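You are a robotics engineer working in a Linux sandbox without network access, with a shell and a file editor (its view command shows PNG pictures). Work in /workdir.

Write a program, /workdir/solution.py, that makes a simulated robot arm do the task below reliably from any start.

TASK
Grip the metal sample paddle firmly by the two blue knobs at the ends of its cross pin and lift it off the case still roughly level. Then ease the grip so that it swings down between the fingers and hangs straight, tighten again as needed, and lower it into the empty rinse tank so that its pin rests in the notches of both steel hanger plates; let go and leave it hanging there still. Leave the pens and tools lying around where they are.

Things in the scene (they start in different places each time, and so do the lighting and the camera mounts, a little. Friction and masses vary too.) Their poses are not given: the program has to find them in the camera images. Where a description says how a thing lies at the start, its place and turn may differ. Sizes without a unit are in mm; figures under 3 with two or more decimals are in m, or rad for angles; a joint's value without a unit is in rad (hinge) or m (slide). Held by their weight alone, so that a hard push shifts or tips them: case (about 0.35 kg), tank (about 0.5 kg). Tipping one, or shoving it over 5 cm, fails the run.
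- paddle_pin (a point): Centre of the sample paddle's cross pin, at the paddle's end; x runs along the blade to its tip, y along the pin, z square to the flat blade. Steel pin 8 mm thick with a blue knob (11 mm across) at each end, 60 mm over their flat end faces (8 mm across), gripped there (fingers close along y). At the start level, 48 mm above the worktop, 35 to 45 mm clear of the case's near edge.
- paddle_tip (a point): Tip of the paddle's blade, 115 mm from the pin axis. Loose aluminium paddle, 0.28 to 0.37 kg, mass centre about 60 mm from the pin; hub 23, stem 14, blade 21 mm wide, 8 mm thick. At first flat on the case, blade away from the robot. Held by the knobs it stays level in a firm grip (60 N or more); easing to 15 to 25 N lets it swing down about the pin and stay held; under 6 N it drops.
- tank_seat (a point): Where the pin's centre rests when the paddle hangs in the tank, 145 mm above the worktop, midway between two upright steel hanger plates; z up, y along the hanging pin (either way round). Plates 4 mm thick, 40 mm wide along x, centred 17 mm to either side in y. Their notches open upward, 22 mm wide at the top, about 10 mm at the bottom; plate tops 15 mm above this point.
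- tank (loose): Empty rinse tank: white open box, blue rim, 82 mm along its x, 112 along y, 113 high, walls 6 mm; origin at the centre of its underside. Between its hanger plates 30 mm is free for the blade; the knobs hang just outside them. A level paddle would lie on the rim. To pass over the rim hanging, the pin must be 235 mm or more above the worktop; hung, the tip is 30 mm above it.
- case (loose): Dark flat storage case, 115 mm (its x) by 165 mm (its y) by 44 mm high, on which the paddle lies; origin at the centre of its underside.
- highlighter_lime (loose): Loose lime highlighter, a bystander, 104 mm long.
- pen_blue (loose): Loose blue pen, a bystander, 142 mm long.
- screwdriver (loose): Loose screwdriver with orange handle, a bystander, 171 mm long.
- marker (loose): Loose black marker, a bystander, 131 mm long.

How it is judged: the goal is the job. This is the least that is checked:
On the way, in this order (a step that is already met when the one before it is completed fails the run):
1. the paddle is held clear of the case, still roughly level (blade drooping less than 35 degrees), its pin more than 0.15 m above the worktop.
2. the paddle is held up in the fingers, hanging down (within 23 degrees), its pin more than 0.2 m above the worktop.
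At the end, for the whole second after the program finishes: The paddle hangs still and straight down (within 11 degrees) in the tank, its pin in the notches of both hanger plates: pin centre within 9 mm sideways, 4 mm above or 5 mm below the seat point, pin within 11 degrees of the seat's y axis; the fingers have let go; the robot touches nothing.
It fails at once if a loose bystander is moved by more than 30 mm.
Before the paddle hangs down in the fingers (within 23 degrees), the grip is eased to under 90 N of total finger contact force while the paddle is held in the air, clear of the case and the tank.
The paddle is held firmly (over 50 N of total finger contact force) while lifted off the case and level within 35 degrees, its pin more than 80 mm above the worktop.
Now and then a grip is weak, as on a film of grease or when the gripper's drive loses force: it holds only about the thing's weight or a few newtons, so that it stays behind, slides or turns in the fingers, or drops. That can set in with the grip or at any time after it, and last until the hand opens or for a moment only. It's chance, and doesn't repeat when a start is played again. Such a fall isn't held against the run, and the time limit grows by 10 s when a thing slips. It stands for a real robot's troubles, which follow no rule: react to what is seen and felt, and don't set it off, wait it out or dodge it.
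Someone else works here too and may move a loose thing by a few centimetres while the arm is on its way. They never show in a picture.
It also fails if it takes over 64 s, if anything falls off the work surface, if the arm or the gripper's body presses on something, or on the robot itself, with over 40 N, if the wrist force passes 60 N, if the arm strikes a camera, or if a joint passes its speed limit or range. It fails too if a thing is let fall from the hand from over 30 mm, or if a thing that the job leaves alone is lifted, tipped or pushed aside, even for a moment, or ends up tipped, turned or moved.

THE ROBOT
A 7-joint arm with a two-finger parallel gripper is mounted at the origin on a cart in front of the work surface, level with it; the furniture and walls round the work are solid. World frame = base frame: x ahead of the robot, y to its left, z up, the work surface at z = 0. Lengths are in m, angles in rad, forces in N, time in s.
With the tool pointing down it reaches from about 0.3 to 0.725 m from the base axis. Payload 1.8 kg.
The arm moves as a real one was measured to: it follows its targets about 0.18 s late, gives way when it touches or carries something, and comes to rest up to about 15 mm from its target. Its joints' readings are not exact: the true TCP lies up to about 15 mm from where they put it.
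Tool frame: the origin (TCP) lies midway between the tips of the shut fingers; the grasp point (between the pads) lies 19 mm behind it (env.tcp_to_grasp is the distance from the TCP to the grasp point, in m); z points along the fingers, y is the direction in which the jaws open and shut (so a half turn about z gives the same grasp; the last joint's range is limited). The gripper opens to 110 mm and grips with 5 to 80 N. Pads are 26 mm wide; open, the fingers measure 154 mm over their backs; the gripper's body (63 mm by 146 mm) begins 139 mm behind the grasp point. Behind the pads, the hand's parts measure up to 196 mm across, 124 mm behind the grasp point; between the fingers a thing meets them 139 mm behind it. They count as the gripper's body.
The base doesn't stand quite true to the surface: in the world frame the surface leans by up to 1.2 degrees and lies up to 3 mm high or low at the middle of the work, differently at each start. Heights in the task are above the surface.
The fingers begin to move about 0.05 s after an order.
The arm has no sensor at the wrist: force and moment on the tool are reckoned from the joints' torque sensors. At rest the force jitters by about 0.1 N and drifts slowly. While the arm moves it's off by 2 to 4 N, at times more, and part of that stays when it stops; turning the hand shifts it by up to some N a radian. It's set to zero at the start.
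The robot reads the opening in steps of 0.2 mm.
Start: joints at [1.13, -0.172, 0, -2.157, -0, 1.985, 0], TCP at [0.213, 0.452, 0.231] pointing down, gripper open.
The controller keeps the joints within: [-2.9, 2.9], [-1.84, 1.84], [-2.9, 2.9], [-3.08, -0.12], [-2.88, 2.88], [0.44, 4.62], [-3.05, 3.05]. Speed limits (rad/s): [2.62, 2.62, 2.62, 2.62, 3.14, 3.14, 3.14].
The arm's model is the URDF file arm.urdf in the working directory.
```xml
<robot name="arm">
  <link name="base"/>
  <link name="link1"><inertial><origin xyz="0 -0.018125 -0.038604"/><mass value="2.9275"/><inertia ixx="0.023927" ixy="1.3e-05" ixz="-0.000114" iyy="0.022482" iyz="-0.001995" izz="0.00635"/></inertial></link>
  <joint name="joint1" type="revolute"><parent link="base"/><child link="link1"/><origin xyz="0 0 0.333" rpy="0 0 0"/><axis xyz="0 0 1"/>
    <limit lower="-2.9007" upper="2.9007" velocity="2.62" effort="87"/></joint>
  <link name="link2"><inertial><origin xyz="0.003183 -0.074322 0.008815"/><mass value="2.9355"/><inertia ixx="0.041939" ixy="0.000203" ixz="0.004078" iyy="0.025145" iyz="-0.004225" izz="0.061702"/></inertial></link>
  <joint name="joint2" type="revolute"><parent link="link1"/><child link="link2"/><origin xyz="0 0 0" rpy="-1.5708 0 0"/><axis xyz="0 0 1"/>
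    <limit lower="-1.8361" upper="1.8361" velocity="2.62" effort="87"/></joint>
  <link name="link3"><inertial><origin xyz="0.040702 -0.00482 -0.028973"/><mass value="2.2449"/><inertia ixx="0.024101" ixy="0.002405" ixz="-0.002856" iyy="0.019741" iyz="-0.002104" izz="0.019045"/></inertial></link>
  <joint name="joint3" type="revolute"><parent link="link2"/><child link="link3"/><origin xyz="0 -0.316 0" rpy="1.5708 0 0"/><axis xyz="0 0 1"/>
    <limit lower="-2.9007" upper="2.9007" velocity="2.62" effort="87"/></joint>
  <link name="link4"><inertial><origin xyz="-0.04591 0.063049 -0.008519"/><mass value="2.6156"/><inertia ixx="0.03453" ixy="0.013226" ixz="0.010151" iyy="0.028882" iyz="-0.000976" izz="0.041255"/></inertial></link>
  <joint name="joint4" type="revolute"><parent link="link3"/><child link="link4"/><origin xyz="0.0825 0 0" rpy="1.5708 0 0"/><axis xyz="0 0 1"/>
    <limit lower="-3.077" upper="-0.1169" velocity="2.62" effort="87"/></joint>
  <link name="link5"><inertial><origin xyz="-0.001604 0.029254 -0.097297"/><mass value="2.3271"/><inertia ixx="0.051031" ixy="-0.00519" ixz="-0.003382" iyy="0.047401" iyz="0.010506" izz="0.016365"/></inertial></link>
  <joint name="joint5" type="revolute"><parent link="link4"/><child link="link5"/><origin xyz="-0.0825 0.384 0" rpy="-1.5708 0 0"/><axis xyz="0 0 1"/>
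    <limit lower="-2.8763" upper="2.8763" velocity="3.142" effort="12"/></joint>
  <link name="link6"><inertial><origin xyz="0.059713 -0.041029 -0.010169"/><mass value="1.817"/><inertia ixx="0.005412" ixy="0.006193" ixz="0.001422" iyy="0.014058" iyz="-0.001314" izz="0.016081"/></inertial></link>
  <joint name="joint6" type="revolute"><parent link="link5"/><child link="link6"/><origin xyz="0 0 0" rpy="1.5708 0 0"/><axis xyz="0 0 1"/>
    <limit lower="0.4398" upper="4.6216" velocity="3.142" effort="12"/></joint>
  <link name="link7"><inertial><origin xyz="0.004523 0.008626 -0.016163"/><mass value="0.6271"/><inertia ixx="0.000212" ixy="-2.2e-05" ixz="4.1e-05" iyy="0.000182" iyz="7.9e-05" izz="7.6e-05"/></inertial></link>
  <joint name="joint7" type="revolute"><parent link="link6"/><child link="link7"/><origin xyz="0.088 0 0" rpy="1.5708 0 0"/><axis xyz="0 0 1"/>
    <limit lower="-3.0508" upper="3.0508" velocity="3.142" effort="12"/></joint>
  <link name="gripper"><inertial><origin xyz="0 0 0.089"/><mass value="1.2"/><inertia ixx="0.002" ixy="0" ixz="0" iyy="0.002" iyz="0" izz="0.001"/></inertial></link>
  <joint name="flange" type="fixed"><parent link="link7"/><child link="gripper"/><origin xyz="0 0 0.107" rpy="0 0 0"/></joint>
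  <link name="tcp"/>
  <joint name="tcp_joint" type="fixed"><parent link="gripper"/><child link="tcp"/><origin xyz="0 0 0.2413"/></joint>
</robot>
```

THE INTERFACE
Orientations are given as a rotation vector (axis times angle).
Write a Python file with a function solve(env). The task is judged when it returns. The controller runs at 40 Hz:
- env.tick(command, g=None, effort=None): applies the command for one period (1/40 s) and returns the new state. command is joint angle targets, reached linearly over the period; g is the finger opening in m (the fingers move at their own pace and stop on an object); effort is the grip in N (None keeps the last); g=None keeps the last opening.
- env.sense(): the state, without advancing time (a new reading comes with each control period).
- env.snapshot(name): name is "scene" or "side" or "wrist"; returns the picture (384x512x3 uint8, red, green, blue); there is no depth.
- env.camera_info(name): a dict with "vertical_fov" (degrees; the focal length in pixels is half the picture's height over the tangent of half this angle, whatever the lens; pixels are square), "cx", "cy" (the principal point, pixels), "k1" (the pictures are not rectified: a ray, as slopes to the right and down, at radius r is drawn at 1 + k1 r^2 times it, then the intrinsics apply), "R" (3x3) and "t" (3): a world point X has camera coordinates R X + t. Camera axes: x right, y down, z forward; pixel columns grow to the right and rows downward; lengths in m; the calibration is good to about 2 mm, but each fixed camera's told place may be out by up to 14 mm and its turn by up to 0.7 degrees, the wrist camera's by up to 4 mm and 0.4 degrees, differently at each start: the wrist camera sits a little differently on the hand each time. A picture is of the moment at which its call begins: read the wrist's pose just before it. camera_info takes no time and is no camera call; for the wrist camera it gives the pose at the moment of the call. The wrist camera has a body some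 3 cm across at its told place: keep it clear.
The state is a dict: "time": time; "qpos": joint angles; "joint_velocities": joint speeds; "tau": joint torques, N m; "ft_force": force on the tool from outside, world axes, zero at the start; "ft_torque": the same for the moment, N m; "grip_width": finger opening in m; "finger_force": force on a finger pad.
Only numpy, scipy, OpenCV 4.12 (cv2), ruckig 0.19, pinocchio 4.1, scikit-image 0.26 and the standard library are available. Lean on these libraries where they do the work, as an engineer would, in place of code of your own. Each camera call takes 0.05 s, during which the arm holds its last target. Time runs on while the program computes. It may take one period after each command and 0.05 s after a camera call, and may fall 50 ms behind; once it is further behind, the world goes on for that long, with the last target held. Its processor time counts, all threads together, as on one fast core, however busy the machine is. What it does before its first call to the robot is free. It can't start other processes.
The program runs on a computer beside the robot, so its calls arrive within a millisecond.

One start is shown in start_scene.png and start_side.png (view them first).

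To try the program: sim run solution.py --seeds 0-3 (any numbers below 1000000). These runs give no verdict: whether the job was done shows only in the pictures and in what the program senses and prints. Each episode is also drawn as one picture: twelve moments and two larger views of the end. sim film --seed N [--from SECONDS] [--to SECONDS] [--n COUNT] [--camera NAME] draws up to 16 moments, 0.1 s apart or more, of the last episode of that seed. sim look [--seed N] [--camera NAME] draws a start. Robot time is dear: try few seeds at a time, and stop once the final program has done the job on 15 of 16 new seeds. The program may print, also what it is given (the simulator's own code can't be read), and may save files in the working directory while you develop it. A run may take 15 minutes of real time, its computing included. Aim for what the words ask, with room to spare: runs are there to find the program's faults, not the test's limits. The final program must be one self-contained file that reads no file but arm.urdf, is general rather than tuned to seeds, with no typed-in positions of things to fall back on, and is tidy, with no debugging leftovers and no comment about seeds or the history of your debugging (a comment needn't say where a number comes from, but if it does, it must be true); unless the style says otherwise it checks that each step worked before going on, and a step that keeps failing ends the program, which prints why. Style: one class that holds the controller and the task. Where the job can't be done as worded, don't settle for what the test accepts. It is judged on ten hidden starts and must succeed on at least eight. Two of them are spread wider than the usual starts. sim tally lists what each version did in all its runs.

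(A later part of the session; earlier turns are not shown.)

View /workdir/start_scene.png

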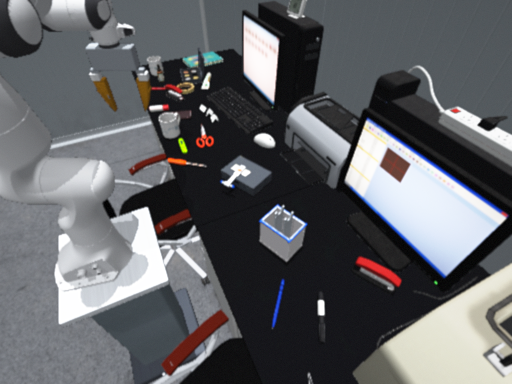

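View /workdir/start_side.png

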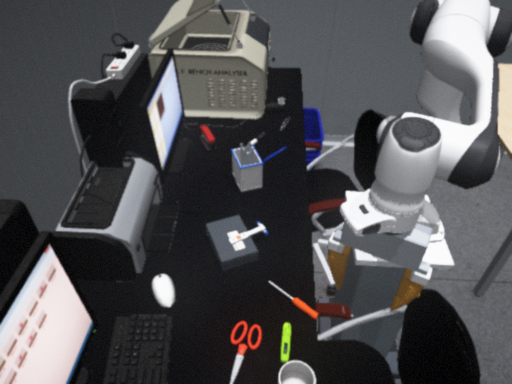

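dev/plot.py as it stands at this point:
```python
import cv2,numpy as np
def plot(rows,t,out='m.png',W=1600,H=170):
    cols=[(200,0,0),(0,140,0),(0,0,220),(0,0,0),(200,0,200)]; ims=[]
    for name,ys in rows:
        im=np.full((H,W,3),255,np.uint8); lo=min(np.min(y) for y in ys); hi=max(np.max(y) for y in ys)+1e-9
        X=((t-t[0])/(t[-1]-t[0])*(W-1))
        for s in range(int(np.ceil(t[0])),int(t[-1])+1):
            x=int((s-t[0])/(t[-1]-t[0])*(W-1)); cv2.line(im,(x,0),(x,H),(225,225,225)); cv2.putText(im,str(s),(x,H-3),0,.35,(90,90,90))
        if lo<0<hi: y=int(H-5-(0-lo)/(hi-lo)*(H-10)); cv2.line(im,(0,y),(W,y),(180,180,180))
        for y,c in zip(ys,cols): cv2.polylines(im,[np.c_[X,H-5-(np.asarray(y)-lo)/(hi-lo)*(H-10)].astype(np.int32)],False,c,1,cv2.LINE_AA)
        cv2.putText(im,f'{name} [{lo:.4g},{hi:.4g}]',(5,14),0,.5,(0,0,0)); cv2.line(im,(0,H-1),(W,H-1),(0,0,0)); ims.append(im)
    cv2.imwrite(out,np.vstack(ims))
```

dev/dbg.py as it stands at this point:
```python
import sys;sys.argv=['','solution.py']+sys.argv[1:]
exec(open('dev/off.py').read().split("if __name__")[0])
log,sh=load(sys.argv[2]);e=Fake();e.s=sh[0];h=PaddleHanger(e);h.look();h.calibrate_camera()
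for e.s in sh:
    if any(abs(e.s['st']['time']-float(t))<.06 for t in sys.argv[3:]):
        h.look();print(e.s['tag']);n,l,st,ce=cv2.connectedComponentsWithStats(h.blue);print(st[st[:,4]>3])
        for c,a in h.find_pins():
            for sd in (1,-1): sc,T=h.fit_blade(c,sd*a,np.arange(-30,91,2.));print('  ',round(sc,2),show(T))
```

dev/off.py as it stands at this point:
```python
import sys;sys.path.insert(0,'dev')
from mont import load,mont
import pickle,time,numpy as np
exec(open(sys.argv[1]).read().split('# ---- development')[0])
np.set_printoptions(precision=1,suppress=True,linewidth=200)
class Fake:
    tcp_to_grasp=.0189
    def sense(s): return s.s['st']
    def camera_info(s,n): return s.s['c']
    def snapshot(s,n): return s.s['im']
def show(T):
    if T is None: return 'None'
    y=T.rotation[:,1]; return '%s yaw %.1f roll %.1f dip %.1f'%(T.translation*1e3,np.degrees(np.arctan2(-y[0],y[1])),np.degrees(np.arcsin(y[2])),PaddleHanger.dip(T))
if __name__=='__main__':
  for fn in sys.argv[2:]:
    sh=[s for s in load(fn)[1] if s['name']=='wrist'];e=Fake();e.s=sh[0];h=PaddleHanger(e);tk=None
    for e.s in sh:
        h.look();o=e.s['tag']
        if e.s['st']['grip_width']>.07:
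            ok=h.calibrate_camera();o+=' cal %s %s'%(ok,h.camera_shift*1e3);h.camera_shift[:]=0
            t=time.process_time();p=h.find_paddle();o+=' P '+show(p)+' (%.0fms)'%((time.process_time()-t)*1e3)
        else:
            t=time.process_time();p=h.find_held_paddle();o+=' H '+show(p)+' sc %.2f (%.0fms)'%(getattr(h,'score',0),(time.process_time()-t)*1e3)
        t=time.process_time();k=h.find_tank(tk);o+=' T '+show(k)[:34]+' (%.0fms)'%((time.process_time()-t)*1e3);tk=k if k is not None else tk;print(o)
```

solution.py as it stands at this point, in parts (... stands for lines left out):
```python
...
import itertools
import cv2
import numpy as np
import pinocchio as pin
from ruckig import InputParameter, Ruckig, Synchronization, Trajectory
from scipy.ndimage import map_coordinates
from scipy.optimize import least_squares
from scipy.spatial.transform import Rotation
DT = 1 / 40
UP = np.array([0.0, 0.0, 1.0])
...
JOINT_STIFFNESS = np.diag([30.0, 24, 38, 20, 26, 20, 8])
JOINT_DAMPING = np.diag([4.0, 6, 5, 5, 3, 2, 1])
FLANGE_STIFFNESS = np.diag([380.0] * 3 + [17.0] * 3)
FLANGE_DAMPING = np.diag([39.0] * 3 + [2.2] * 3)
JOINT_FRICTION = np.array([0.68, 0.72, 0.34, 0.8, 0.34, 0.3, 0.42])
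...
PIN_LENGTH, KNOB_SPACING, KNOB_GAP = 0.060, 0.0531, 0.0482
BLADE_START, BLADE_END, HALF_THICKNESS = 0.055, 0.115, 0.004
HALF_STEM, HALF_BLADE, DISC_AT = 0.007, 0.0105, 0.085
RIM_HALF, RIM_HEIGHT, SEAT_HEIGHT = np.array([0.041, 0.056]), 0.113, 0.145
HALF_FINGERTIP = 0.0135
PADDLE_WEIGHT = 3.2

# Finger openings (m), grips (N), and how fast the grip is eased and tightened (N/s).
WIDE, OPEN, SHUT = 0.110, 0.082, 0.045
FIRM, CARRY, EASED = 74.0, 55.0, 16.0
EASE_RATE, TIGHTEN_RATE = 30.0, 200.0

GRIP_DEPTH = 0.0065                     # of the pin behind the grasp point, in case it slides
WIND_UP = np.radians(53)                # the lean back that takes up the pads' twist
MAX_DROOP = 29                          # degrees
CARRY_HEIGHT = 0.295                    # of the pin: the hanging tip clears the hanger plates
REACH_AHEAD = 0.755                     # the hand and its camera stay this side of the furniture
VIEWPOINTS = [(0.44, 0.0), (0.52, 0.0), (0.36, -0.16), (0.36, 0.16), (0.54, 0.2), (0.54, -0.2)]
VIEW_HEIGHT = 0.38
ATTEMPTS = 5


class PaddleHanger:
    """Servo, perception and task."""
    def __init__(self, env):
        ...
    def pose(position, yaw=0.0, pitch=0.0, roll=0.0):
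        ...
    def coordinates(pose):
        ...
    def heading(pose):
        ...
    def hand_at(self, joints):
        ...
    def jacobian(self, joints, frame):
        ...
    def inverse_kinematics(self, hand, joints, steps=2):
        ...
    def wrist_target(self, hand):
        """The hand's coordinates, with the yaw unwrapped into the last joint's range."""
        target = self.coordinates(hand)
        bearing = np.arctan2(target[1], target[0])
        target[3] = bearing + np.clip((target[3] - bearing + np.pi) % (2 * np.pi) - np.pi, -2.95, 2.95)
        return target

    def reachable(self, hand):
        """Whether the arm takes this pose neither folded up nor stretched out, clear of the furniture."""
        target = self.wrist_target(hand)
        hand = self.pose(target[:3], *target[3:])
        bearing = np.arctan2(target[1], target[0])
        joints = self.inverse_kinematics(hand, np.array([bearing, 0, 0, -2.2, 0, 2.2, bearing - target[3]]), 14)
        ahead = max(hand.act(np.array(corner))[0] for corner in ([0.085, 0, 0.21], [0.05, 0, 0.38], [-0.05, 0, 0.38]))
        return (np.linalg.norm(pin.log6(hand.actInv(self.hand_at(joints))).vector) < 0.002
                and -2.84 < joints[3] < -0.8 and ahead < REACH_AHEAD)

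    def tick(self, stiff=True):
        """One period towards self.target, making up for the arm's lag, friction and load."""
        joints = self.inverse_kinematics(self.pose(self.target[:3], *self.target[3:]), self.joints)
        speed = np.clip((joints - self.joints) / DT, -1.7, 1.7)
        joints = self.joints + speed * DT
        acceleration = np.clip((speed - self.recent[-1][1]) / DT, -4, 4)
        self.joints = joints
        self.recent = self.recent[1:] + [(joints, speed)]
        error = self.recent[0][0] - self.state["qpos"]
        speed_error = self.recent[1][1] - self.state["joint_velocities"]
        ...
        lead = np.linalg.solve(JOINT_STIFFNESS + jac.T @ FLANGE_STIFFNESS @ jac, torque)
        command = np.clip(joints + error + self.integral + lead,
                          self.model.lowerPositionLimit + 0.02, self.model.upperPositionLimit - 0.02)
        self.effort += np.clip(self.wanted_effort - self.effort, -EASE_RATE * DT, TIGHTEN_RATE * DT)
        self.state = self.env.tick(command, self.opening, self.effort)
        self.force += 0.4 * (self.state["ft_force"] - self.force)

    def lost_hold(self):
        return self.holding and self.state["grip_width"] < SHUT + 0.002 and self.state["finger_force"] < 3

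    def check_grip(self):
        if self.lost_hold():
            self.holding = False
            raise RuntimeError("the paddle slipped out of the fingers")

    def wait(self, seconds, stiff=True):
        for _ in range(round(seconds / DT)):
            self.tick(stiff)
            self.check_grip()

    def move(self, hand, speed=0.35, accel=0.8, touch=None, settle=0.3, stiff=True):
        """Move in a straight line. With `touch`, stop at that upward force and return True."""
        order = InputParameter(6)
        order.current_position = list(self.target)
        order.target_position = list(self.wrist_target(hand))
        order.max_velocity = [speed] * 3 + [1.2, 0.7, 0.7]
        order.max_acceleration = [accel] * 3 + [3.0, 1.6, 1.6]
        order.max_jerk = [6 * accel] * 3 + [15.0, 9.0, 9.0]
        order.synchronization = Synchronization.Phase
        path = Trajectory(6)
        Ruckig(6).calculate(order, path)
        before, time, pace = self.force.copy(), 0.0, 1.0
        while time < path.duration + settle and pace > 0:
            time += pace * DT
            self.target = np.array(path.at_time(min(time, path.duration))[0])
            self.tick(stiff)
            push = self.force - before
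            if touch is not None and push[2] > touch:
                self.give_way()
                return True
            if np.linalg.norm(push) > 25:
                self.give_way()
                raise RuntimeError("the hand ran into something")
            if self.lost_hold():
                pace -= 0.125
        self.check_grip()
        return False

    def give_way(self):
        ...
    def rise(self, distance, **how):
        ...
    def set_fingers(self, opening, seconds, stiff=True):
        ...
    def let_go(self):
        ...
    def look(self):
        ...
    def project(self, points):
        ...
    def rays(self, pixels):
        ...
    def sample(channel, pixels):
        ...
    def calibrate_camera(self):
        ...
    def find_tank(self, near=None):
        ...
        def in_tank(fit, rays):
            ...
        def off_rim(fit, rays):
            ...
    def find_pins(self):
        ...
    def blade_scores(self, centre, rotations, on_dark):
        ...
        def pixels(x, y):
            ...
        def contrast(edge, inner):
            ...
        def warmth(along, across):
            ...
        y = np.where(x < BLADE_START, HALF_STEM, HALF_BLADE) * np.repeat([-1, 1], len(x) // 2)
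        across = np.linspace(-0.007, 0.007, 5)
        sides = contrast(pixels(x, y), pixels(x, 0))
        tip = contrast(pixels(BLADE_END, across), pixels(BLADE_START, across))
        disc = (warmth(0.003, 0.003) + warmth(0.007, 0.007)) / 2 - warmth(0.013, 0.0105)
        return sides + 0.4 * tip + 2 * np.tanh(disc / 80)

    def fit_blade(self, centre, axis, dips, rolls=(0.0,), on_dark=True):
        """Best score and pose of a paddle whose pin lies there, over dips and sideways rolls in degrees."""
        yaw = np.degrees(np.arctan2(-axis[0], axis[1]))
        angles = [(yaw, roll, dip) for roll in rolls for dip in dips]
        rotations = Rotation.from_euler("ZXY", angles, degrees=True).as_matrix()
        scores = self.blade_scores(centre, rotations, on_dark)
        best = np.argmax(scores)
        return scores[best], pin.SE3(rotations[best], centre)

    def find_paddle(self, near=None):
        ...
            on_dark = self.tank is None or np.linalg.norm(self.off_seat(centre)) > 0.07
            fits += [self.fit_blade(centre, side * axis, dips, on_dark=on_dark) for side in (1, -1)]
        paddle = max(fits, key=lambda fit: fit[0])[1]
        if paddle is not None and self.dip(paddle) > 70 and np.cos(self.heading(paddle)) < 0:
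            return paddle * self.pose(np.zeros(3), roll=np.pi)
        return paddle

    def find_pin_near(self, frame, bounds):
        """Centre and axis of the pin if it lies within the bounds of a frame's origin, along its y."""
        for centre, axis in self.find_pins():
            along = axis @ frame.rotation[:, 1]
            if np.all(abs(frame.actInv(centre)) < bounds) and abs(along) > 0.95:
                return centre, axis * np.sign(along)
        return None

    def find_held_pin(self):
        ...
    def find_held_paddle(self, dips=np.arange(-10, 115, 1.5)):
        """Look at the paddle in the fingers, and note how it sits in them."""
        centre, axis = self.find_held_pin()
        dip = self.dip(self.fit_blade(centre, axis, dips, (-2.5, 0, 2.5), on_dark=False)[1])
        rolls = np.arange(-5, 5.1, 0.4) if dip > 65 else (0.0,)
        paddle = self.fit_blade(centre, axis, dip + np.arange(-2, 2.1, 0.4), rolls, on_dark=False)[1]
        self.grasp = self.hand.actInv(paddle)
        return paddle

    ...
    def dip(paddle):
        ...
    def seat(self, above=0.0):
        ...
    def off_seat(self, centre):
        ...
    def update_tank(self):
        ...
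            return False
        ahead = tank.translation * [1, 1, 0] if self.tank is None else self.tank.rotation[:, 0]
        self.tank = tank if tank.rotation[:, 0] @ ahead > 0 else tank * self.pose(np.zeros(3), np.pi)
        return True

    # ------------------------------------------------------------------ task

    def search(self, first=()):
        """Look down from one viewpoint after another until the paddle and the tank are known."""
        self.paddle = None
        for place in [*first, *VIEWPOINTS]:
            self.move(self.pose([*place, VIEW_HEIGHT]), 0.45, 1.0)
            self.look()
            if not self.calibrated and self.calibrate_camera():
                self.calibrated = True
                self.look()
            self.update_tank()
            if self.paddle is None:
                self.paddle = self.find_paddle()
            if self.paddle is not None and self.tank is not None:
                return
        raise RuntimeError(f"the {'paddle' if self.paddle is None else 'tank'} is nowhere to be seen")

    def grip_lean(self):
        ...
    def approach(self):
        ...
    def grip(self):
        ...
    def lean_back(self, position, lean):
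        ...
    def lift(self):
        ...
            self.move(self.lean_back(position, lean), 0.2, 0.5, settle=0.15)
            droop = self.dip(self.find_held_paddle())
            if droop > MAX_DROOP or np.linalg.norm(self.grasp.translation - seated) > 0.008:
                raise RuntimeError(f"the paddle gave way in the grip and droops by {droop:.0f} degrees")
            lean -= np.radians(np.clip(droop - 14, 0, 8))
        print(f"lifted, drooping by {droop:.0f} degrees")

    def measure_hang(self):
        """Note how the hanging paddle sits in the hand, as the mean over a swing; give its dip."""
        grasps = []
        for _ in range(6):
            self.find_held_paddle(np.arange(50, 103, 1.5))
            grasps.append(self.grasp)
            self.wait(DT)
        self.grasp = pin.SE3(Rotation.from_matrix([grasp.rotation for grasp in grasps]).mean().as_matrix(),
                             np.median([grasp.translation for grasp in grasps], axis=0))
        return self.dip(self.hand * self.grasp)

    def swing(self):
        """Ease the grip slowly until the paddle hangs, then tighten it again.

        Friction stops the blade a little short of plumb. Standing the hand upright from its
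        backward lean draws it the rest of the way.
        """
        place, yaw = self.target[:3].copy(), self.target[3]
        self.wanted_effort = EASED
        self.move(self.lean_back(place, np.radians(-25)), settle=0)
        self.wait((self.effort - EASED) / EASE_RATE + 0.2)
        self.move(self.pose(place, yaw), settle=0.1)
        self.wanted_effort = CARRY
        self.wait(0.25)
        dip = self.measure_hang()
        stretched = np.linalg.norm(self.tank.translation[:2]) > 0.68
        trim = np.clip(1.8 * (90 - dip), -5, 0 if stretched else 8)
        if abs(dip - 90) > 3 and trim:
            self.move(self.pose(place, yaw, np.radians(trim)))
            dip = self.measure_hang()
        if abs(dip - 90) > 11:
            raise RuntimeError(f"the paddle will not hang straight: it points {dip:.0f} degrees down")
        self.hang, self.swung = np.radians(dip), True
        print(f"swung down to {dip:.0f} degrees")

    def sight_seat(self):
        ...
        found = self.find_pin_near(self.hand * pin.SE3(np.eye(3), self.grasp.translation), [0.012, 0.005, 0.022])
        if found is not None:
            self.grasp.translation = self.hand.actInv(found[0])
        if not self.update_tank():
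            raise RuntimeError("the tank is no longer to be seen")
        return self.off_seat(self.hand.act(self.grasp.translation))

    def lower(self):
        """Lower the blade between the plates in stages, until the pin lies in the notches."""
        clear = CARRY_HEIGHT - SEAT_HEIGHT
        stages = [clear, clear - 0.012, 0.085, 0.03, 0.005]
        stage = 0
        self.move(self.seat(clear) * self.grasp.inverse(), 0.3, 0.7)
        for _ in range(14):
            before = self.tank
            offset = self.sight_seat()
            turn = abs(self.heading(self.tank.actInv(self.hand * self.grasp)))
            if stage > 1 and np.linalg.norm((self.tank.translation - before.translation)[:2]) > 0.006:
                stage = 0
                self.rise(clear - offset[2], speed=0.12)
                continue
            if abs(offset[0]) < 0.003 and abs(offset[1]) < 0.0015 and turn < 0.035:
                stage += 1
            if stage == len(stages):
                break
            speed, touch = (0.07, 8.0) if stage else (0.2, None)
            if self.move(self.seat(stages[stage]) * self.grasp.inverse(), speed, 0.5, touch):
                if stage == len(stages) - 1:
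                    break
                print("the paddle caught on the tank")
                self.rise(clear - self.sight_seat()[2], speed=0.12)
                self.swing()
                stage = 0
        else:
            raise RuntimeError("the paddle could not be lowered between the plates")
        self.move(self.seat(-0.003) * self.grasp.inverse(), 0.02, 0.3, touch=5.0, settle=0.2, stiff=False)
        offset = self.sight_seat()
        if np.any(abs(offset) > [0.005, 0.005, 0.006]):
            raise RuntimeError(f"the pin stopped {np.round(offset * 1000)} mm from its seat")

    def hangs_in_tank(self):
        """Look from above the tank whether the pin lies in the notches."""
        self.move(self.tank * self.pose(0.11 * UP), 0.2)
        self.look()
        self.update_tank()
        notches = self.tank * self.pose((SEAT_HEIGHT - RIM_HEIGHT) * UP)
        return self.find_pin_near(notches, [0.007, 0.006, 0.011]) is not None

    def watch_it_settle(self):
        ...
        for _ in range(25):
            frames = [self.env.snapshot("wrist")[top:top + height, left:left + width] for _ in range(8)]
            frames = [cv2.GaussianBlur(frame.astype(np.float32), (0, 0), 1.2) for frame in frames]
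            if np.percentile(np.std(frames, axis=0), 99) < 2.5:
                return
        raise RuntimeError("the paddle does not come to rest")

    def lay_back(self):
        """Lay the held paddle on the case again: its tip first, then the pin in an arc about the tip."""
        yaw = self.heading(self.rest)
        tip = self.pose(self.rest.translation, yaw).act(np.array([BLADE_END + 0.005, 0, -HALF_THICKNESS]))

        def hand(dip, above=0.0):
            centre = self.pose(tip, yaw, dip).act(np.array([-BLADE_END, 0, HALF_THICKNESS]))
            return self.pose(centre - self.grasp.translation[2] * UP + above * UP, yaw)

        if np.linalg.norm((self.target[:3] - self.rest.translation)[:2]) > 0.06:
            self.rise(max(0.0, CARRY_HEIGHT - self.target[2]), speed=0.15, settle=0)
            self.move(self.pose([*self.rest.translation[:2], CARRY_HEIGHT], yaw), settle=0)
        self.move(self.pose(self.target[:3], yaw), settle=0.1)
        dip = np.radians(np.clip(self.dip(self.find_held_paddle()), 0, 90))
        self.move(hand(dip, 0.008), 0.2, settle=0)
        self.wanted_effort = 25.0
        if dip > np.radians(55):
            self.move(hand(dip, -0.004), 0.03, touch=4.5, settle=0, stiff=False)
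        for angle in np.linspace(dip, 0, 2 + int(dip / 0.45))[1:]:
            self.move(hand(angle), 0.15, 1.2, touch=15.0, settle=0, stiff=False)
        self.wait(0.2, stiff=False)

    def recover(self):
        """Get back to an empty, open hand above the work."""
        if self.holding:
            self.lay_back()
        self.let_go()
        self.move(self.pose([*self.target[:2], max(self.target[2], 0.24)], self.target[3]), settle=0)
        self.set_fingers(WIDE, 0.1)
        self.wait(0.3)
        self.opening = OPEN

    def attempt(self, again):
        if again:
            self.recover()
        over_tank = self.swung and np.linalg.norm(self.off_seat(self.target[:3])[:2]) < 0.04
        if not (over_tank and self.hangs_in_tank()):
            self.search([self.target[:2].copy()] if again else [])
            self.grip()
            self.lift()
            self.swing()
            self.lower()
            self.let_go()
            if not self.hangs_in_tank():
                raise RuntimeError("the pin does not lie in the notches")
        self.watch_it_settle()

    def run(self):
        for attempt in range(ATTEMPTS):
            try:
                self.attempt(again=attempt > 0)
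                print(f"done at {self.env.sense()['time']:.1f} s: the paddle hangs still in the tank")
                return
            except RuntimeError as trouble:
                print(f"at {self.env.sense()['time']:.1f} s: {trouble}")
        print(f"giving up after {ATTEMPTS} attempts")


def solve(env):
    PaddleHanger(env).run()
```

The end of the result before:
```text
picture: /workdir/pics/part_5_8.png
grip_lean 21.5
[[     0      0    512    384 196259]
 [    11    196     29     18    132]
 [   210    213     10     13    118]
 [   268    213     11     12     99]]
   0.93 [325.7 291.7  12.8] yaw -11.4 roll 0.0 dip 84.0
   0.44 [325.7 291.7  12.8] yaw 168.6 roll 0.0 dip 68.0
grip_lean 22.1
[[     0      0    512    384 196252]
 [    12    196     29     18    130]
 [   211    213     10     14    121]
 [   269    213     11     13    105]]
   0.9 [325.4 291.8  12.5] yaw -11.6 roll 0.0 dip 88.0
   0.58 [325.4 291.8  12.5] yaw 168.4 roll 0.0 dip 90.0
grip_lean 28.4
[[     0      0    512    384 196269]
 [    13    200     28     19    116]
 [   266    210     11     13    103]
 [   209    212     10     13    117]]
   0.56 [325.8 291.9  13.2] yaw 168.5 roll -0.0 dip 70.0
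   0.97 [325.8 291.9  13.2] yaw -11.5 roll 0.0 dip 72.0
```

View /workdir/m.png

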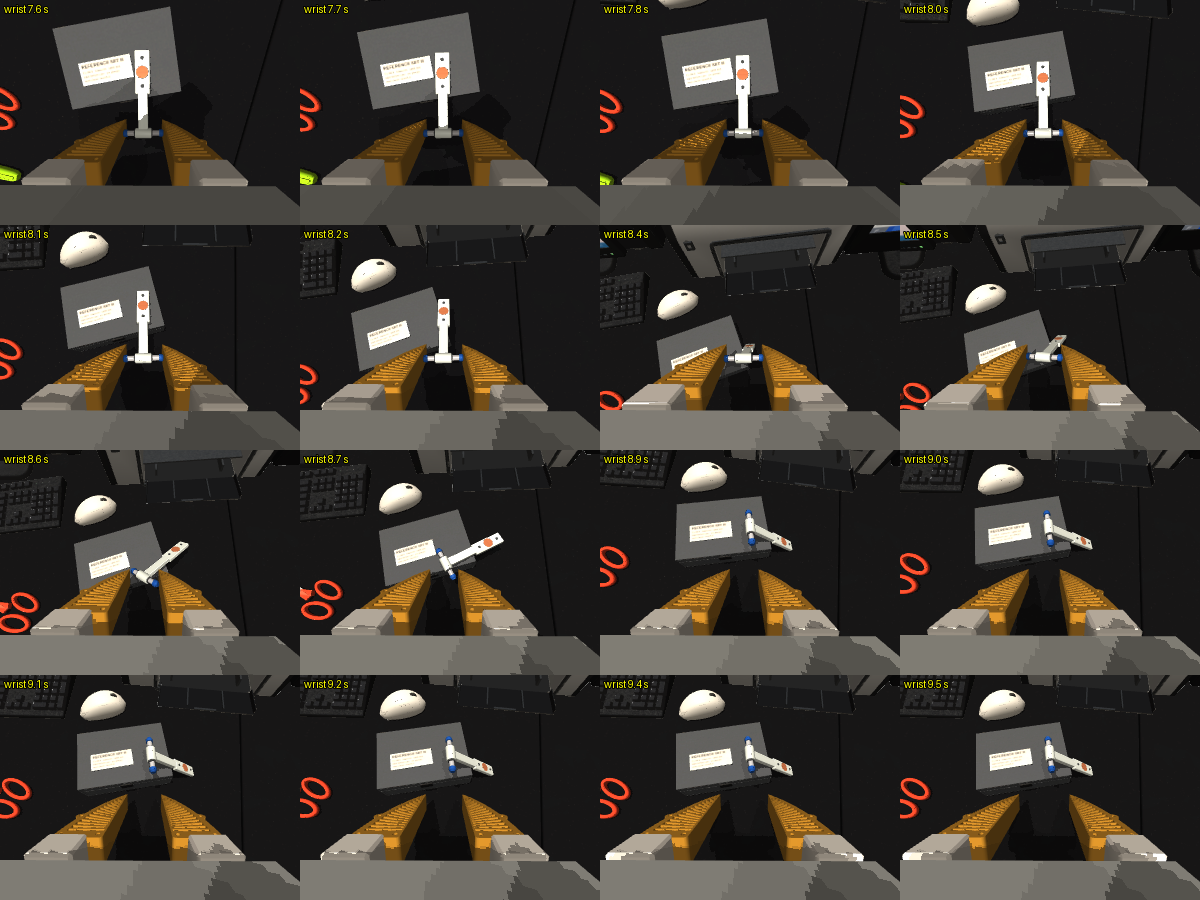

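```bash
cd /workdir; cat > dev/trk.py <<'E'
import sys;sys.argv=['','solution.py']+sys.argv[1:]
exec(open('dev/off.py').read().split("if __name__")[0])
from plot import plot
log,sh=load(sys.argv[2]);e=Fake();e.s=sh[0];h=PaddleHanger(e);a,b=map(float,sys.argv[3:5])
log=[l for l in log if a<l['time']<b];A=lambda k:np.array([l[k] for l in log])
X=np.array([h.coordinates(h.hand_at(q)) for q in A('qpos')]);q=A('qpos')
plot([('x',[X[:,0]]),('y',[X[:,1]]),('z',[X[:,2]]),('ypr',list(X[:,3:].T)),('q1357',list(q.T[[0,2,4,6]])),('q6',[q[:,5]]),('F',list(A('ft_force').T)),('w',[A('grip_width')])],A('time'),'m.png',H=140)
E
python3 dev/trk.py data/r_19819_517.pkl 5 12
```

View /workdir/m.png

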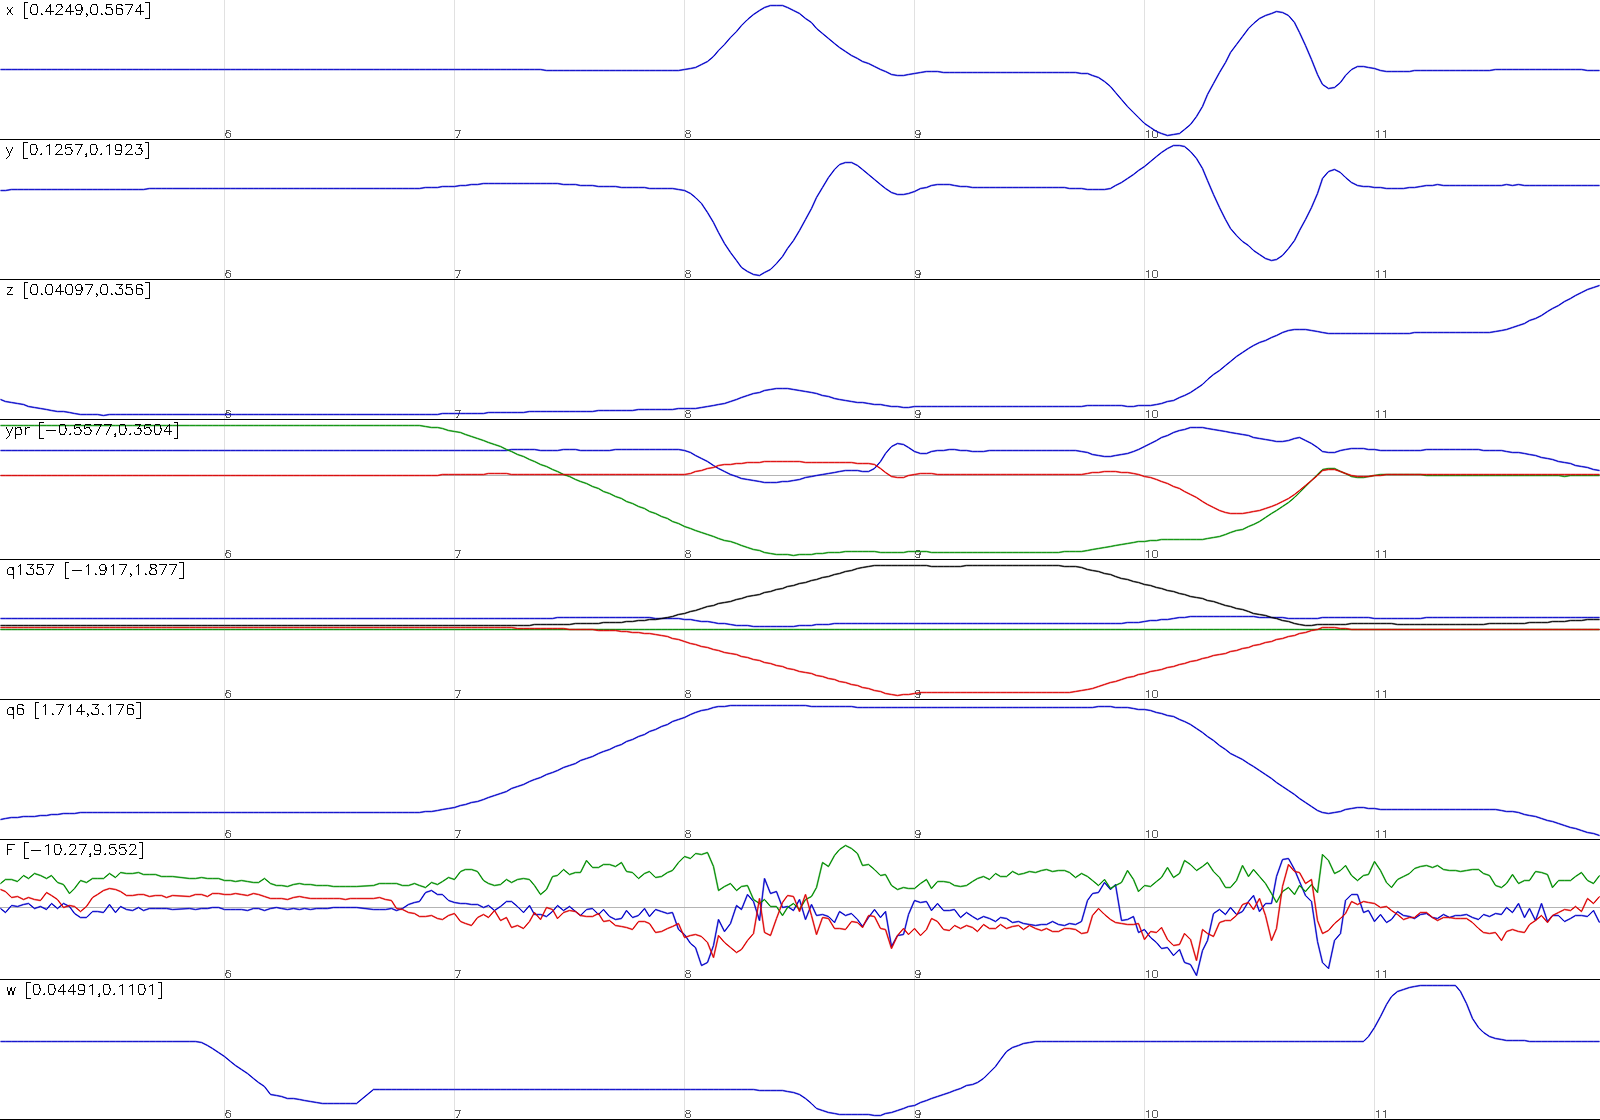

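```bash
cd /workdir; python3 - <<'E'
exec(open('dev/ed.py').read())
rep("WIDE, OPEN, SHUT = 0.110, 0.082, 0.045","WIDE, OPEN, NARROW, SHUT = 0.110, 0.082, 0.069, 0.045")
cut("GRIP_DEPTH =","VIEWPOINTS",'''GRIP_DEPTH = 0.008                      # of the pin behind the grasp point, in case it slides
WIND_UP = np.radians(53)                # the lean back that takes up the pads' twist
MAX_DROOP = 31                          # degrees
SWING_HEIGHT = 0.245                    # of the pin, over the case
CARRY_HEIGHT = 0.295                    # of the pin: the hanging tip clears the hanger plates
REACH_AHEAD = 0.76                      # the hand and its camera stay this side of the furniture
HAND_OUTLINE = np.array([(0.09, 0, 0.19), (0.05, 0, 0.38), (-0.05, 0, 0.38), (0.032, 0, 0.124),
                         *itertools.product((-0.032, 0.032), (-0.098, 0.098), (0.124,))])
''')
cut("    def reachable(","    def tick(",'''    def reachable(self, hand):
        """Whether the arm takes this pose with room to spare, clear of the furniture and the tank."""
        target = self.wrist_target(hand)
        hand = self.pose(target[:3], *target[3:])
        outline = HAND_OUTLINE @ hand.rotation.T + hand.translation
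        over_tank = abs((outline - self.tank.translation) @ self.tank.rotation) < [0.06, 0.075, 0.06]
        if outline[:, 0].max() > REACH_AHEAD or over_tank.all(axis=1).any():
            return False
        bearing = np.arctan2(target[1], target[0])
        joints = self.inverse_kinematics(hand, np.array([bearing, 0, 0, -2.2, 0, 2.2, bearing - target[3]]), 12)
        reached = np.linalg.norm(pin.log6(hand.actInv(self.hand_at(joints))).vector) < 0.002
        elbow_free, wrist_bent = -2.84 < joints[3] < -0.8, joints[5] < 2.68 and abs(joints[4]) < 1.1
        return reached and elbow_free and wrist_bent

''')
cut("    def lost_hold(","    def wait(",'''    def grip_trouble(self):
        """What the fingers feel to be wrong with their hold, if anything."""
        force = self.state["finger_force"]
        if self.holding and force < 3 and self.state["grip_width"] < SHUT + 0.002:
            self.holding = False
            return "the paddle slipped out of the fingers"
        if self.holding and self.wanted_effort == FIRM and force < 0.4 * FIRM:
            return "the grip lost its force"
        return None

''')
rep('''            self.tick(stiff)
            self.check_grip()
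''','''            self.tick(stiff)
            if trouble := self.grip_trouble():
                raise RuntimeError(trouble)
''')
rep("before, time, pace = self.force.copy(), 0.0, 1.0","before, time, pace, trouble = self.force.copy(), 0.0, 1.0, None")
rep('''            if self.lost_hold():
                pace -= 0.125
        self.check_grip()
''','''            if trouble := self.grip_trouble() or trouble:
                pace -= 0.125
        if trouble:
            raise RuntimeError(trouble)
''')
cut("    def fit_blade(","    def find_pin_near",'''    def fit_blade(self, centre, axis, dips, rolls=(0.0,), turns=(0.0,), on_dark=False):
        """Best score and pose of a paddle on this pin, over dips, rolls and turns in degrees."""
        yaw = np.degrees(np.arctan2(-axis[0], axis[1]))
        angles = list(itertools.product(yaw + np.array(turns), rolls, dips))
        rotations = Rotation.from_euler("ZXY", angles, degrees=True).as_matrix()
        scores = self.blade_scores(centre, rotations, on_dark)
        best = np.argmax(scores)
        return scores[best], pin.SE3(rotations[best], centre)

    def find_paddle(self, near=None):
        """Pose of the paddle where it lies, or None."""
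        fits = [(0.7, None)]
        for centre, axis in self.find_pins():
            if centre[2] > 0.19 or near is not None and np.linalg.norm((centre - near.translation)[:2]) > 0.12:
                continue
            dips = np.arange(-30, 91, 4.0)
            dips = dips[BLADE_END * np.sin(np.radians(dips)) < centre[2] + 0.02]
            in_tank = self.tank is not None and np.linalg.norm(self.off_seat(centre)) < 0.07
            fits += [self.fit_blade(centre, side * axis, dips, turns=np.arange(-6, 7.0), on_dark=not in_tank)
                     for side in (1, -1)]
        paddle = max(fits, key=lambda fit: fit[0])[1]
        if paddle is not None and self.dip(paddle) > 70 and np.cos(self.heading(paddle)) < 0:
            return paddle * self.pose(np.zeros(3), roll=np.pi)
        return paddle

''')
rep(", (-2.5, 0, 2.5), on_dark=False)",", (-2.5, 0, 2.5))")
rep(", rolls, on_dark=False)[1]",", rolls)[1]")
cut("    def search(","    def measure_hang",'''    def search(self, first):
        """Look down from one viewpoint after another until the paddle and the tank are known."""
        self.paddle = None
        for place in [*first, *VIEWPOINTS]:
            self.move(self.pose([*place, VIEW_HEIGHT]), 0.45, 1.0)
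            self.look()
            if not self.calibrated and self.calibrate_camera():
                self.calibrated = True
                self.look()
            self.update_tank()
            if self.paddle is None:
                self.paddle = self.find_paddle()
            if self.paddle is not None and self.tank is not None:
                return
        raise RuntimeError(f"the {'paddle' if self.paddle is None else 'tank'} is nowhere to be seen")

    def lies_on_case(self):
        """Whether the paddle lies as it did at the start, its knobs standing free of the case."""
        return self.rest is None or np.all(abs(self.rest.actInv(self.paddle.translation)) < [0.018, 0.05, 0.015])

    def grip_lean(self):
        """How far forward the hand leans to grip, so that it can lean back by as much of WIND_UP as may be."""
        if self.swung or not self.lies_on_case():
            return 0.0
        centre, yaw = self.paddle.translation, self.heading(self.paddle)
        leans = [lean for lean in np.radians(np.arange(0, 37, 3)) if self.reachable(self.pose(centre, yaw, lean))]
        return next((lean for lean in leans if self.reachable(self.pose(centre + 0.02 * UP, yaw, lean - WIND_UP))),
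                    max(leans, default=0.0))

    def approach(self):
        """Bring the open fingers round the knobs in stages, following the paddle if it is moved."""
        lean, free = self.grip_lean(), self.lies_on_case()
        heights = [max(0.05, 0.22 - self.paddle.translation[2]), 0.05, 0.0]
        stage = int(np.linalg.norm(self.paddle.translation - self.target[:3]) < 0.09)
        for _ in range(9):
            aim = self.paddle.translation
            hand = self.pose(aim + heights[stage] * UP, self.heading(self.paddle), lean) * self.pose(-GRIP_DEPTH * UP)
            self.opening = OPEN if free else NARROW
            if stage < 2:
                self.move(hand, settle=0.1 + 0.2 * stage)
            elif self.move(hand, 0.1 if free else 0.035, touch=7.0):
                self.rise(0.0015, settle=0.15)
            self.look()
            paddle = self.find_paddle(self.paddle)
            if paddle is None:
                raise RuntimeError("the paddle is no longer where it was seen")
            self.paddle = paddle
            x, y, z = self.hand.actInv(paddle.translation)
            square = abs(self.hand.rotation[:, 1] @ paddle.rotation[:, 1]) > np.cos(np.radians(12))
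            if stage == 2 and square and abs(x) < 0.004 and abs(y) < 0.002 and -0.017 < z < GRIP_DEPTH + 0.005:
                return
            shift = np.linalg.norm((paddle.translation - aim)[:2])
            if square and shift < (0.03, 0.012 if free else 0.004, 0.006)[stage]:
                stage = min(stage + 1, 2)
            elif stage == 2:
                stage = 1
                self.rise(heights[stage], settle=0)
        raise RuntimeError("the fingers could not be brought round the knobs")

    def grip(self):
        self.approach()
        if self.rest is None:
            self.rest = self.pose(self.paddle.translation, self.heading(self.paddle))
        self.set_fingers(PIN_LENGTH - 0.004, 0.3)
        self.opening, self.wanted_effort = SHUT, FIRM
        self.wait(0.45)
        if self.state["grip_width"] > PIN_LENGTH + 0.002:
            raise RuntimeError("the fingers did not close on the knobs")
        if self.state["finger_force"] < 0.75 * FIRM:
            raise RuntimeError(f"the grip is only {self.state['finger_force']:.0f} N")
        self.find_held_paddle()
        self.holding = True

    def lean_back(self, position, lean):
        """The hand at this position, leaning back as far towards `lean` as the arm allows."""
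        poses = (self.pose(position, self.target[3], pitch) for pitch in np.arange(lean, 0.3, 0.04))
        return next(filter(self.reachable, poses), self.pose(position, self.target[3]))

    def height(self, above_worktop):
        """The hand's z that puts the held pin this high above the worktop."""
        return self.tank.translation[2] - RIM_HEIGHT + above_worktop - self.grasp.translation[2]

    def lift(self):
        """Lift the paddle, leaning back to keep it level unless it has had its swing already."""
        start, seated = self.target[:3].copy(), self.grasp.translation.copy()
        top = np.r_[start[:2], self.height(CARRY_HEIGHT)]
        if self.swung or not self.lies_on_case() and self.dip(self.paddle) > 20:
            self.wanted_effort = CARRY
            self.rise(top[2] - start[2], speed=0.2, accel=0.5, settle=0)
            if not self.swung:
                raise RuntimeError("the paddle has to lie level first")
            return
        ahead = np.zeros(3)
        if self.lies_on_case():     # over the middle of the case, a fall is short and far from the desk's edge
            ahead = self.pose(start, self.target[3]).rotation[:, 0] * np.clip(0.56 - start[0], 0, 0.095)
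            top = np.r_[start[:2], self.height(SWING_HEIGHT)] + ahead
        lean = self.target[4] - WIND_UP
        for position in (start + 0.02 * UP, start + 0.075 * UP + 0.4 * ahead, top):
            self.move(self.lean_back(position, lean), 0.2, 0.5, settle=0.1)
            droop = self.dip(self.find_held_paddle())
            if np.linalg.norm(self.grasp.translation - seated) > 0.008:
                raise RuntimeError("the paddle slides in the grip")
            if droop > MAX_DROOP and (position is top or ahead.any() or self.lies_on_case()):
                raise RuntimeError(f"the paddle has turned in the grip and droops by {droop:.0f} degrees")
        print(f"lifted, drooping by {droop:.0f} degrees")

''')
rep("(position is top or ahead.any() or self.lies_on_case())","(position is top or self.lies_on_case())")
rep('''        self.move(self.pose(place, yaw), settle=0.1)
''','''        place[2] = self.height(CARRY_HEIGHT)
        self.move(self.pose(place, yaw), 0.1, 0.3, settle=0.1)
''')
cut("    def lower(","    def hangs_in_tank",'''    def lower(self):
        """Lower the blade between the plates in stages, until the pin lies in the notches."""
        heights = [CARRY_HEIGHT - SEAT_HEIGHT, 0.085, 0.028, 0.004]
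        stage = 0
        for _ in range(16):
            speed, touch = (0.08, 8.0) if stage else (0.3, None)
            caught = self.move(self.seat(heights[stage]) * self.grasp.inverse(), speed, 0.7, touch,
                               settle=0.1 if stage == 3 else 0.3)
            if stage == 3 and not caught:
                self.move(self.seat(-0.004) * self.grasp.inverse(), 0.02, 0.3, 5.0, settle=0.2, stiff=False)
            x, y, z = self.sight_seat()
            turn = abs(np.degrees(self.heading(self.tank.actInv(self.hand * self.grasp))))
            if stage == 3 and max(abs(x), abs(y)) < 0.005 and z < 0.007:
                return
            if stage > 0 and (abs(y) > 0.008 or turn > 12 or caught and z > heights[2] + 0.005):
                print("the blade is not between the plates")
                stage = 0
                self.rise(heights[stage] - z, speed=0.12)
                if caught:
                    self.swing()
            elif stage == 3 or z < heights[2] - 0.008:
                print("the pin missed the notches")
                stage = 2
                self.rise(heights[stage] - z, speed=0.12, settle=0)
            elif abs(x) < 0.003 and abs(y) < 0.0016 and turn < 2:
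                stage += 1
        raise RuntimeError("the paddle could not be lowered into the notches")

''')
cut("    def lay_back(","    def run(",'''    def lay_back(self):
        """Lay the held paddle on the case again: its tip first, then the pin in an arc about the tip."""
        yaw = self.heading(self.rest)
        tip = self.rest.act(np.array([BLADE_END + 0.005, 0, -HALF_THICKNESS]))

        def hand(dip, above=0.0):
            centre = self.pose(tip, yaw, dip).act(np.array([-BLADE_END, 0, HALF_THICKNESS]))
            return self.pose(centre + above * UP, yaw) * self.pose(-self.grasp.translation)

        self.wanted_effort = CARRY
        x, y, z = self.rest.actInv(self.target[:3])
        over_case = -0.02 < x < 0.11 and abs(y) < 0.05 and z > -0.02
        if not over_case:
            self.rise(self.height(CARRY_HEIGHT) - self.target[2], speed=0.15, settle=0)
            self.move(self.pose([*tip[:2], self.target[2]], yaw), settle=0)
        if z > 0.08 or not over_case:
            self.move(self.pose(self.target[:3], yaw), settle=0.1)
            dip = np.radians(np.clip(self.dip(self.find_held_paddle()), 0, 90))
            self.move(hand(dip, 0.008), 0.2, settle=0)
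            self.wanted_effort = 25.0
            if dip > np.radians(55):
                self.move(hand(dip, -0.004), 0.03, touch=4.5, settle=0, stiff=False)
            for angle in np.linspace(dip, 0, 2 + int(dip / 0.55))[1:-1]:
                self.move(hand(angle), 0.15, 1.2, touch=15.0, settle=0, stiff=False)
        self.move(hand(0.0), 0.15, 1.0, touch=15.0, settle=0.15, stiff=False)

    def recover(self):
        """Get back to an empty, open hand above the work, and find the paddle again."""
        if self.holding:
            self.lay_back()
        self.let_go()
        self.rise(0.05, settle=0)
        self.set_fingers(WIDE, 0.05)
        self.wait(0.3)
        self.opening = OPEN
        self.look()
        self.paddle = self.find_paddle()
        if self.paddle is None or np.linalg.norm(self.paddle.translation - self.target[:3]) > 0.09:
            self.move(self.pose([*self.target[:2], max(self.target[2], 0.24)], self.target[3]), settle=0)

    def attempt(self, again):
        if again:
            self.recover()
        over_tank = self.swung and np.linalg.norm(self.off_seat(self.target[:3])[:2]) < 0.04
        if not (over_tank and self.hangs_in_tank()):
            if self.paddle is None or self.tank is None:
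                self.search([self.target[:2].copy()] if again else [])
            self.grip()
            self.lift()
            self.swing()
            self.lower()
            self.let_go()
            if not self.hangs_in_tank():
                raise RuntimeError("the pin does not lie in the notches")
        self.watch_it_settle()

''')
rep("            self.wanted_effort = CARRY\n            self.rise(top","            self.wanted_effort = CARRY\n            self.rise(top")
save()
E
cat > dev/dry.py <<'E'
# kinematic dry run of grip, lift, swing and carry over a grid of starts
import io,contextlib
exec(open('solution.py').read())
from multiprocessing import Pool
np.set_printoptions(precision=2,suppress=True,linewidth=200)
class F:
    tcp_to_grasp=.0189
    st=dict(qpos=np.array([1.13,-.172,0,-2.157,0,1.985,0]),joint_velocities=np.zeros(7),ft_force=np.zeros(3),finger_force=74,grip_width=.05,time=0)
    def sense(s): return s.st
class D(PaddleHanger):
    def tick(s,stiff=True):
        T=s.pose(s.target[:3],*s.target[3:]);q=s.inverse_kinematics(T,s.joints);s.vmax=max(s.vmax,abs(q-s.joints).max()/DT);s.joints=q;s.emax=max(s.emax,np.linalg.norm(s.hand_at(q).translation-T.translation));s.t+=DT;s.q4=min(s.q4,q[3])
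        s.effort+=np.clip(s.wanted_effort-s.effort,-EASE_RATE*DT,TIGHTEN_RATE*DT)
    def look(s): s.hand=s.hand_at(s.joints)
    def find_paddle(s,near=None): return s.paddle
    def find_held_paddle(s): s.grasp=s.pose([0,0,.008]);s.leans.append(round(np.degrees(s.target[4])));return s.paddle
    def measure_hang(s): s.grasp=s.pose([0,0,.008],pitch=np.pi/2);return 90
def one(a):
    x,y,yaw,tx,ty=a;h=D(F());h.vmax=h.emax=h.t=h.q4=0;h.leans=[];h.paddle=h.pose([x,y,.048],np.radians(yaw));h.tank=h.pose([tx,ty,.113],.4)
    with contextlib.redirect_stdout(io.StringIO()):
        h.move(h.pose([.44,0,.38]),.45,1);h.grip();h.lift();h.swing();h.move(h.seat(.15)*h.grasp.inverse(),.3,.7);h.move(h.seat(0)*h.grasp.inverse(),.08)
    L=h.leans;return '%s leans %s windup %s vmax %.2f err %.1f q4 %.2f t %.1f'%(a,L,[L[0]-l for l in L[1:]],h.vmax,h.emax*1e3,h.q4,h.t)
with Pool(4) as p: print(*p.map(one,[(x,y,yaw,*t) for x,y,t in ((.35,.1,(.66,-.28)),(.38,.22,(.45,-.1)),(.44,.12,(.6,-.12)),(.5,.17,(.55,-.29)),(.55,.22,(.66,-.1)),(.59,.3,(.42,-.3))) for yaw in (-45,-15,8,20,45)]),sep='\n')
E
OMP_NUM_THREADS=1 python3 dev/dry.py
```

```text
(0.35, 0.1, -45, 0.66, -0.28) leans [36, -1, -12, -17] windup [37, 48, 53] vmax 1.67 err 0.0 q4 -2.84 t 18.8
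(0.35, 0.1, -15, 0.66, -0.28) leans [36, 1, -8, -17] windup [35, 44, 53] vmax 1.40 err 0.0 q4 -2.82 t 18.8
(0.35, 0.1, 8, 0.66, -0.28) leans [36, 1, -8, -17] windup [35, 44, 53] vmax 1.33 err 0.0 q4 -2.82 t 18.9
(0.35, 0.1, 20, 0.66, -0.28) leans [36, 1, -8, -17] windup [35, 44, 53] vmax 1.32 err 0.0 q4 -2.82 t 19.0
(0.35, 0.1, 45, 0.66, -0.28) leans [36, 1, -8, -17] windup [35, 44, 53] vmax 1.33 err 0.0 q4 -2.82 t 19.1
(0.38, 0.22, -45, 0.45, -0.1) leans [0, -53, -53, -53] windup [53, 53, 53] vmax 1.96 err 0.0 q4 -2.63 t 18.8
(0.38, 0.22, -15, 0.45, -0.1) leans [36, -10, -17, -17] windup [46, 53, 53] vmax 1.33 err 0.0 q4 -2.72 t 18.9
(0.38, 0.22, 8, 0.45, -0.1) leans [36, -6, -15, -17] windup [42, 51, 53] vmax 1.28 err 0.0 q4 -2.71 t 18.9
(0.38, 0.22, 20, 0.45, -0.1) leans [36, -6, -12, -17] windup [42, 48, 53] vmax 1.28 err 0.0 q4 -2.71 t 18.9
(0.38, 0.22, 45, 0.45, -0.1) leans [36, -6, -12, -17] windup [42, 48, 53] vmax 1.28 err 0.0 q4 -2.70 t 19.0
(0.44, 0.12, -45, 0.6, -0.12) leans [18, -35, -35, -35] windup [53, 53, 53] vmax 1.55 err 0.0 q4 -2.65 t 18.8
(0.44, 0.12, -15, 0.6, -0.12) leans [36, -8, -15, -17] windup [44, 51, 53] vmax 1.46 err 0.0 q4 -2.67 t 18.6
(0.44, 0.12, 8, 0.6, -0.12) leans [36, -6, -12, -17] windup [42, 48, 53] vmax 1.28 err 0.0 q4 -2.65 t 18.6
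(0.44, 0.12, 20, 0.6, -0.12) leans [36, -6, -12, -17] windup [42, 48, 53] vmax 1.28 err 0.0 q4 -2.65 t 18.7
(0.44, 0.12, 45, 0.6, -0.12) leans [36, -8, -15, -17] windup [44, 51, 53] vmax 1.28 err 0.0 q4 -2.67 t 18.8
(0.5, 0.17, -45, 0.55, -0.29) leans [12, -39, -41, -41] windup [51, 53, 53] vmax 1.48 err 0.0 q4 -2.41 t 19.2
(0.5, 0.17, -15, 0.55, -0.29) leans [36, -10, -17, -17] windup [46, 53, 53] vmax 1.28 err 0.0 q4 -2.47 t 19.4
(0.5, 0.17, 8, 0.55, -0.29) leans [33, -6, -13, -20] windup [39, 46, 53] vmax 1.28 err 0.0 q4 -2.44 t 19.2
(0.5, 0.17, 20, 0.55, -0.29) leans [36, -8, -12, -17] windup [44, 48, 53] vmax 1.28 err 0.0 q4 -2.46 t 19.4
(0.5, 0.17, 45, 0.55, -0.29) leans [36, -8, -15, -17] windup [44, 51, 53] vmax 1.28 err 0.0 q4 -2.45 t 19.5
(0.55, 0.22, -45, 0.66, -0.1) leans [9, -44, -44, -44] windup [53, 53, 53] vmax 1.63 err 0.0 q4 -2.31 t 18.9
(0.55, 0.22, -15, 0.66, -0.1) leans [27, -15, -24, -26] windup [42, 51, 53] vmax 1.42 err 0.0 q4 -2.36 t 18.6
(0.55, 0.22, 8, 0.66, -0.1) leans [24, -11, -15, -27] windup [35, 39, 51] vmax 1.37 err 0.0 q4 -2.39 t 18.4
(0.55, 0.22, 20, 0.66, -0.1) leans [27, -10, -15, -26] windup [37, 42, 53] vmax 1.69 err 0.0 q4 -2.40 t 18.5
(0.55, 0.22, 45, 0.66, -0.1) leans [36, -10, -17, -17] windup [46, 53, 53] vmax 6.15 err 5.0 q4 -2.34 t 19.0
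(0.59, 0.3, -45, 0.42, -0.3) leans [0, -53, -53, -53] windup [53, 53, 53] vmax 1.53 err 0.0 q4 -2.31 t 20.0
(0.59, 0.3, -15, 0.42, -0.3) leans [18, -33, -35, -35] windup [51, 53, 53] vmax 1.65 err 0.0 q4 -2.31 t 19.9
(0.59, 0.3, 8, 0.42, -0.3) leans [18, -14, -19, -30] windup [32, 37, 48] vmax 1.75 err 0.0 q4 -2.31 t 19.5
(0.59, 0.3, 20, 0.42, -0.3) leans [18, -12, -17, -26] windup [30, 35, 44] vmax 1.85 err 0.0 q4 -2.31 t 19.4
(0.59, 0.3, 45, 0.42, -0.3) leans [21, -14, -18, -30] windup [35, 39, 51] vmax 6.46 err 4.2 q4 -2.31 t 19.5
```

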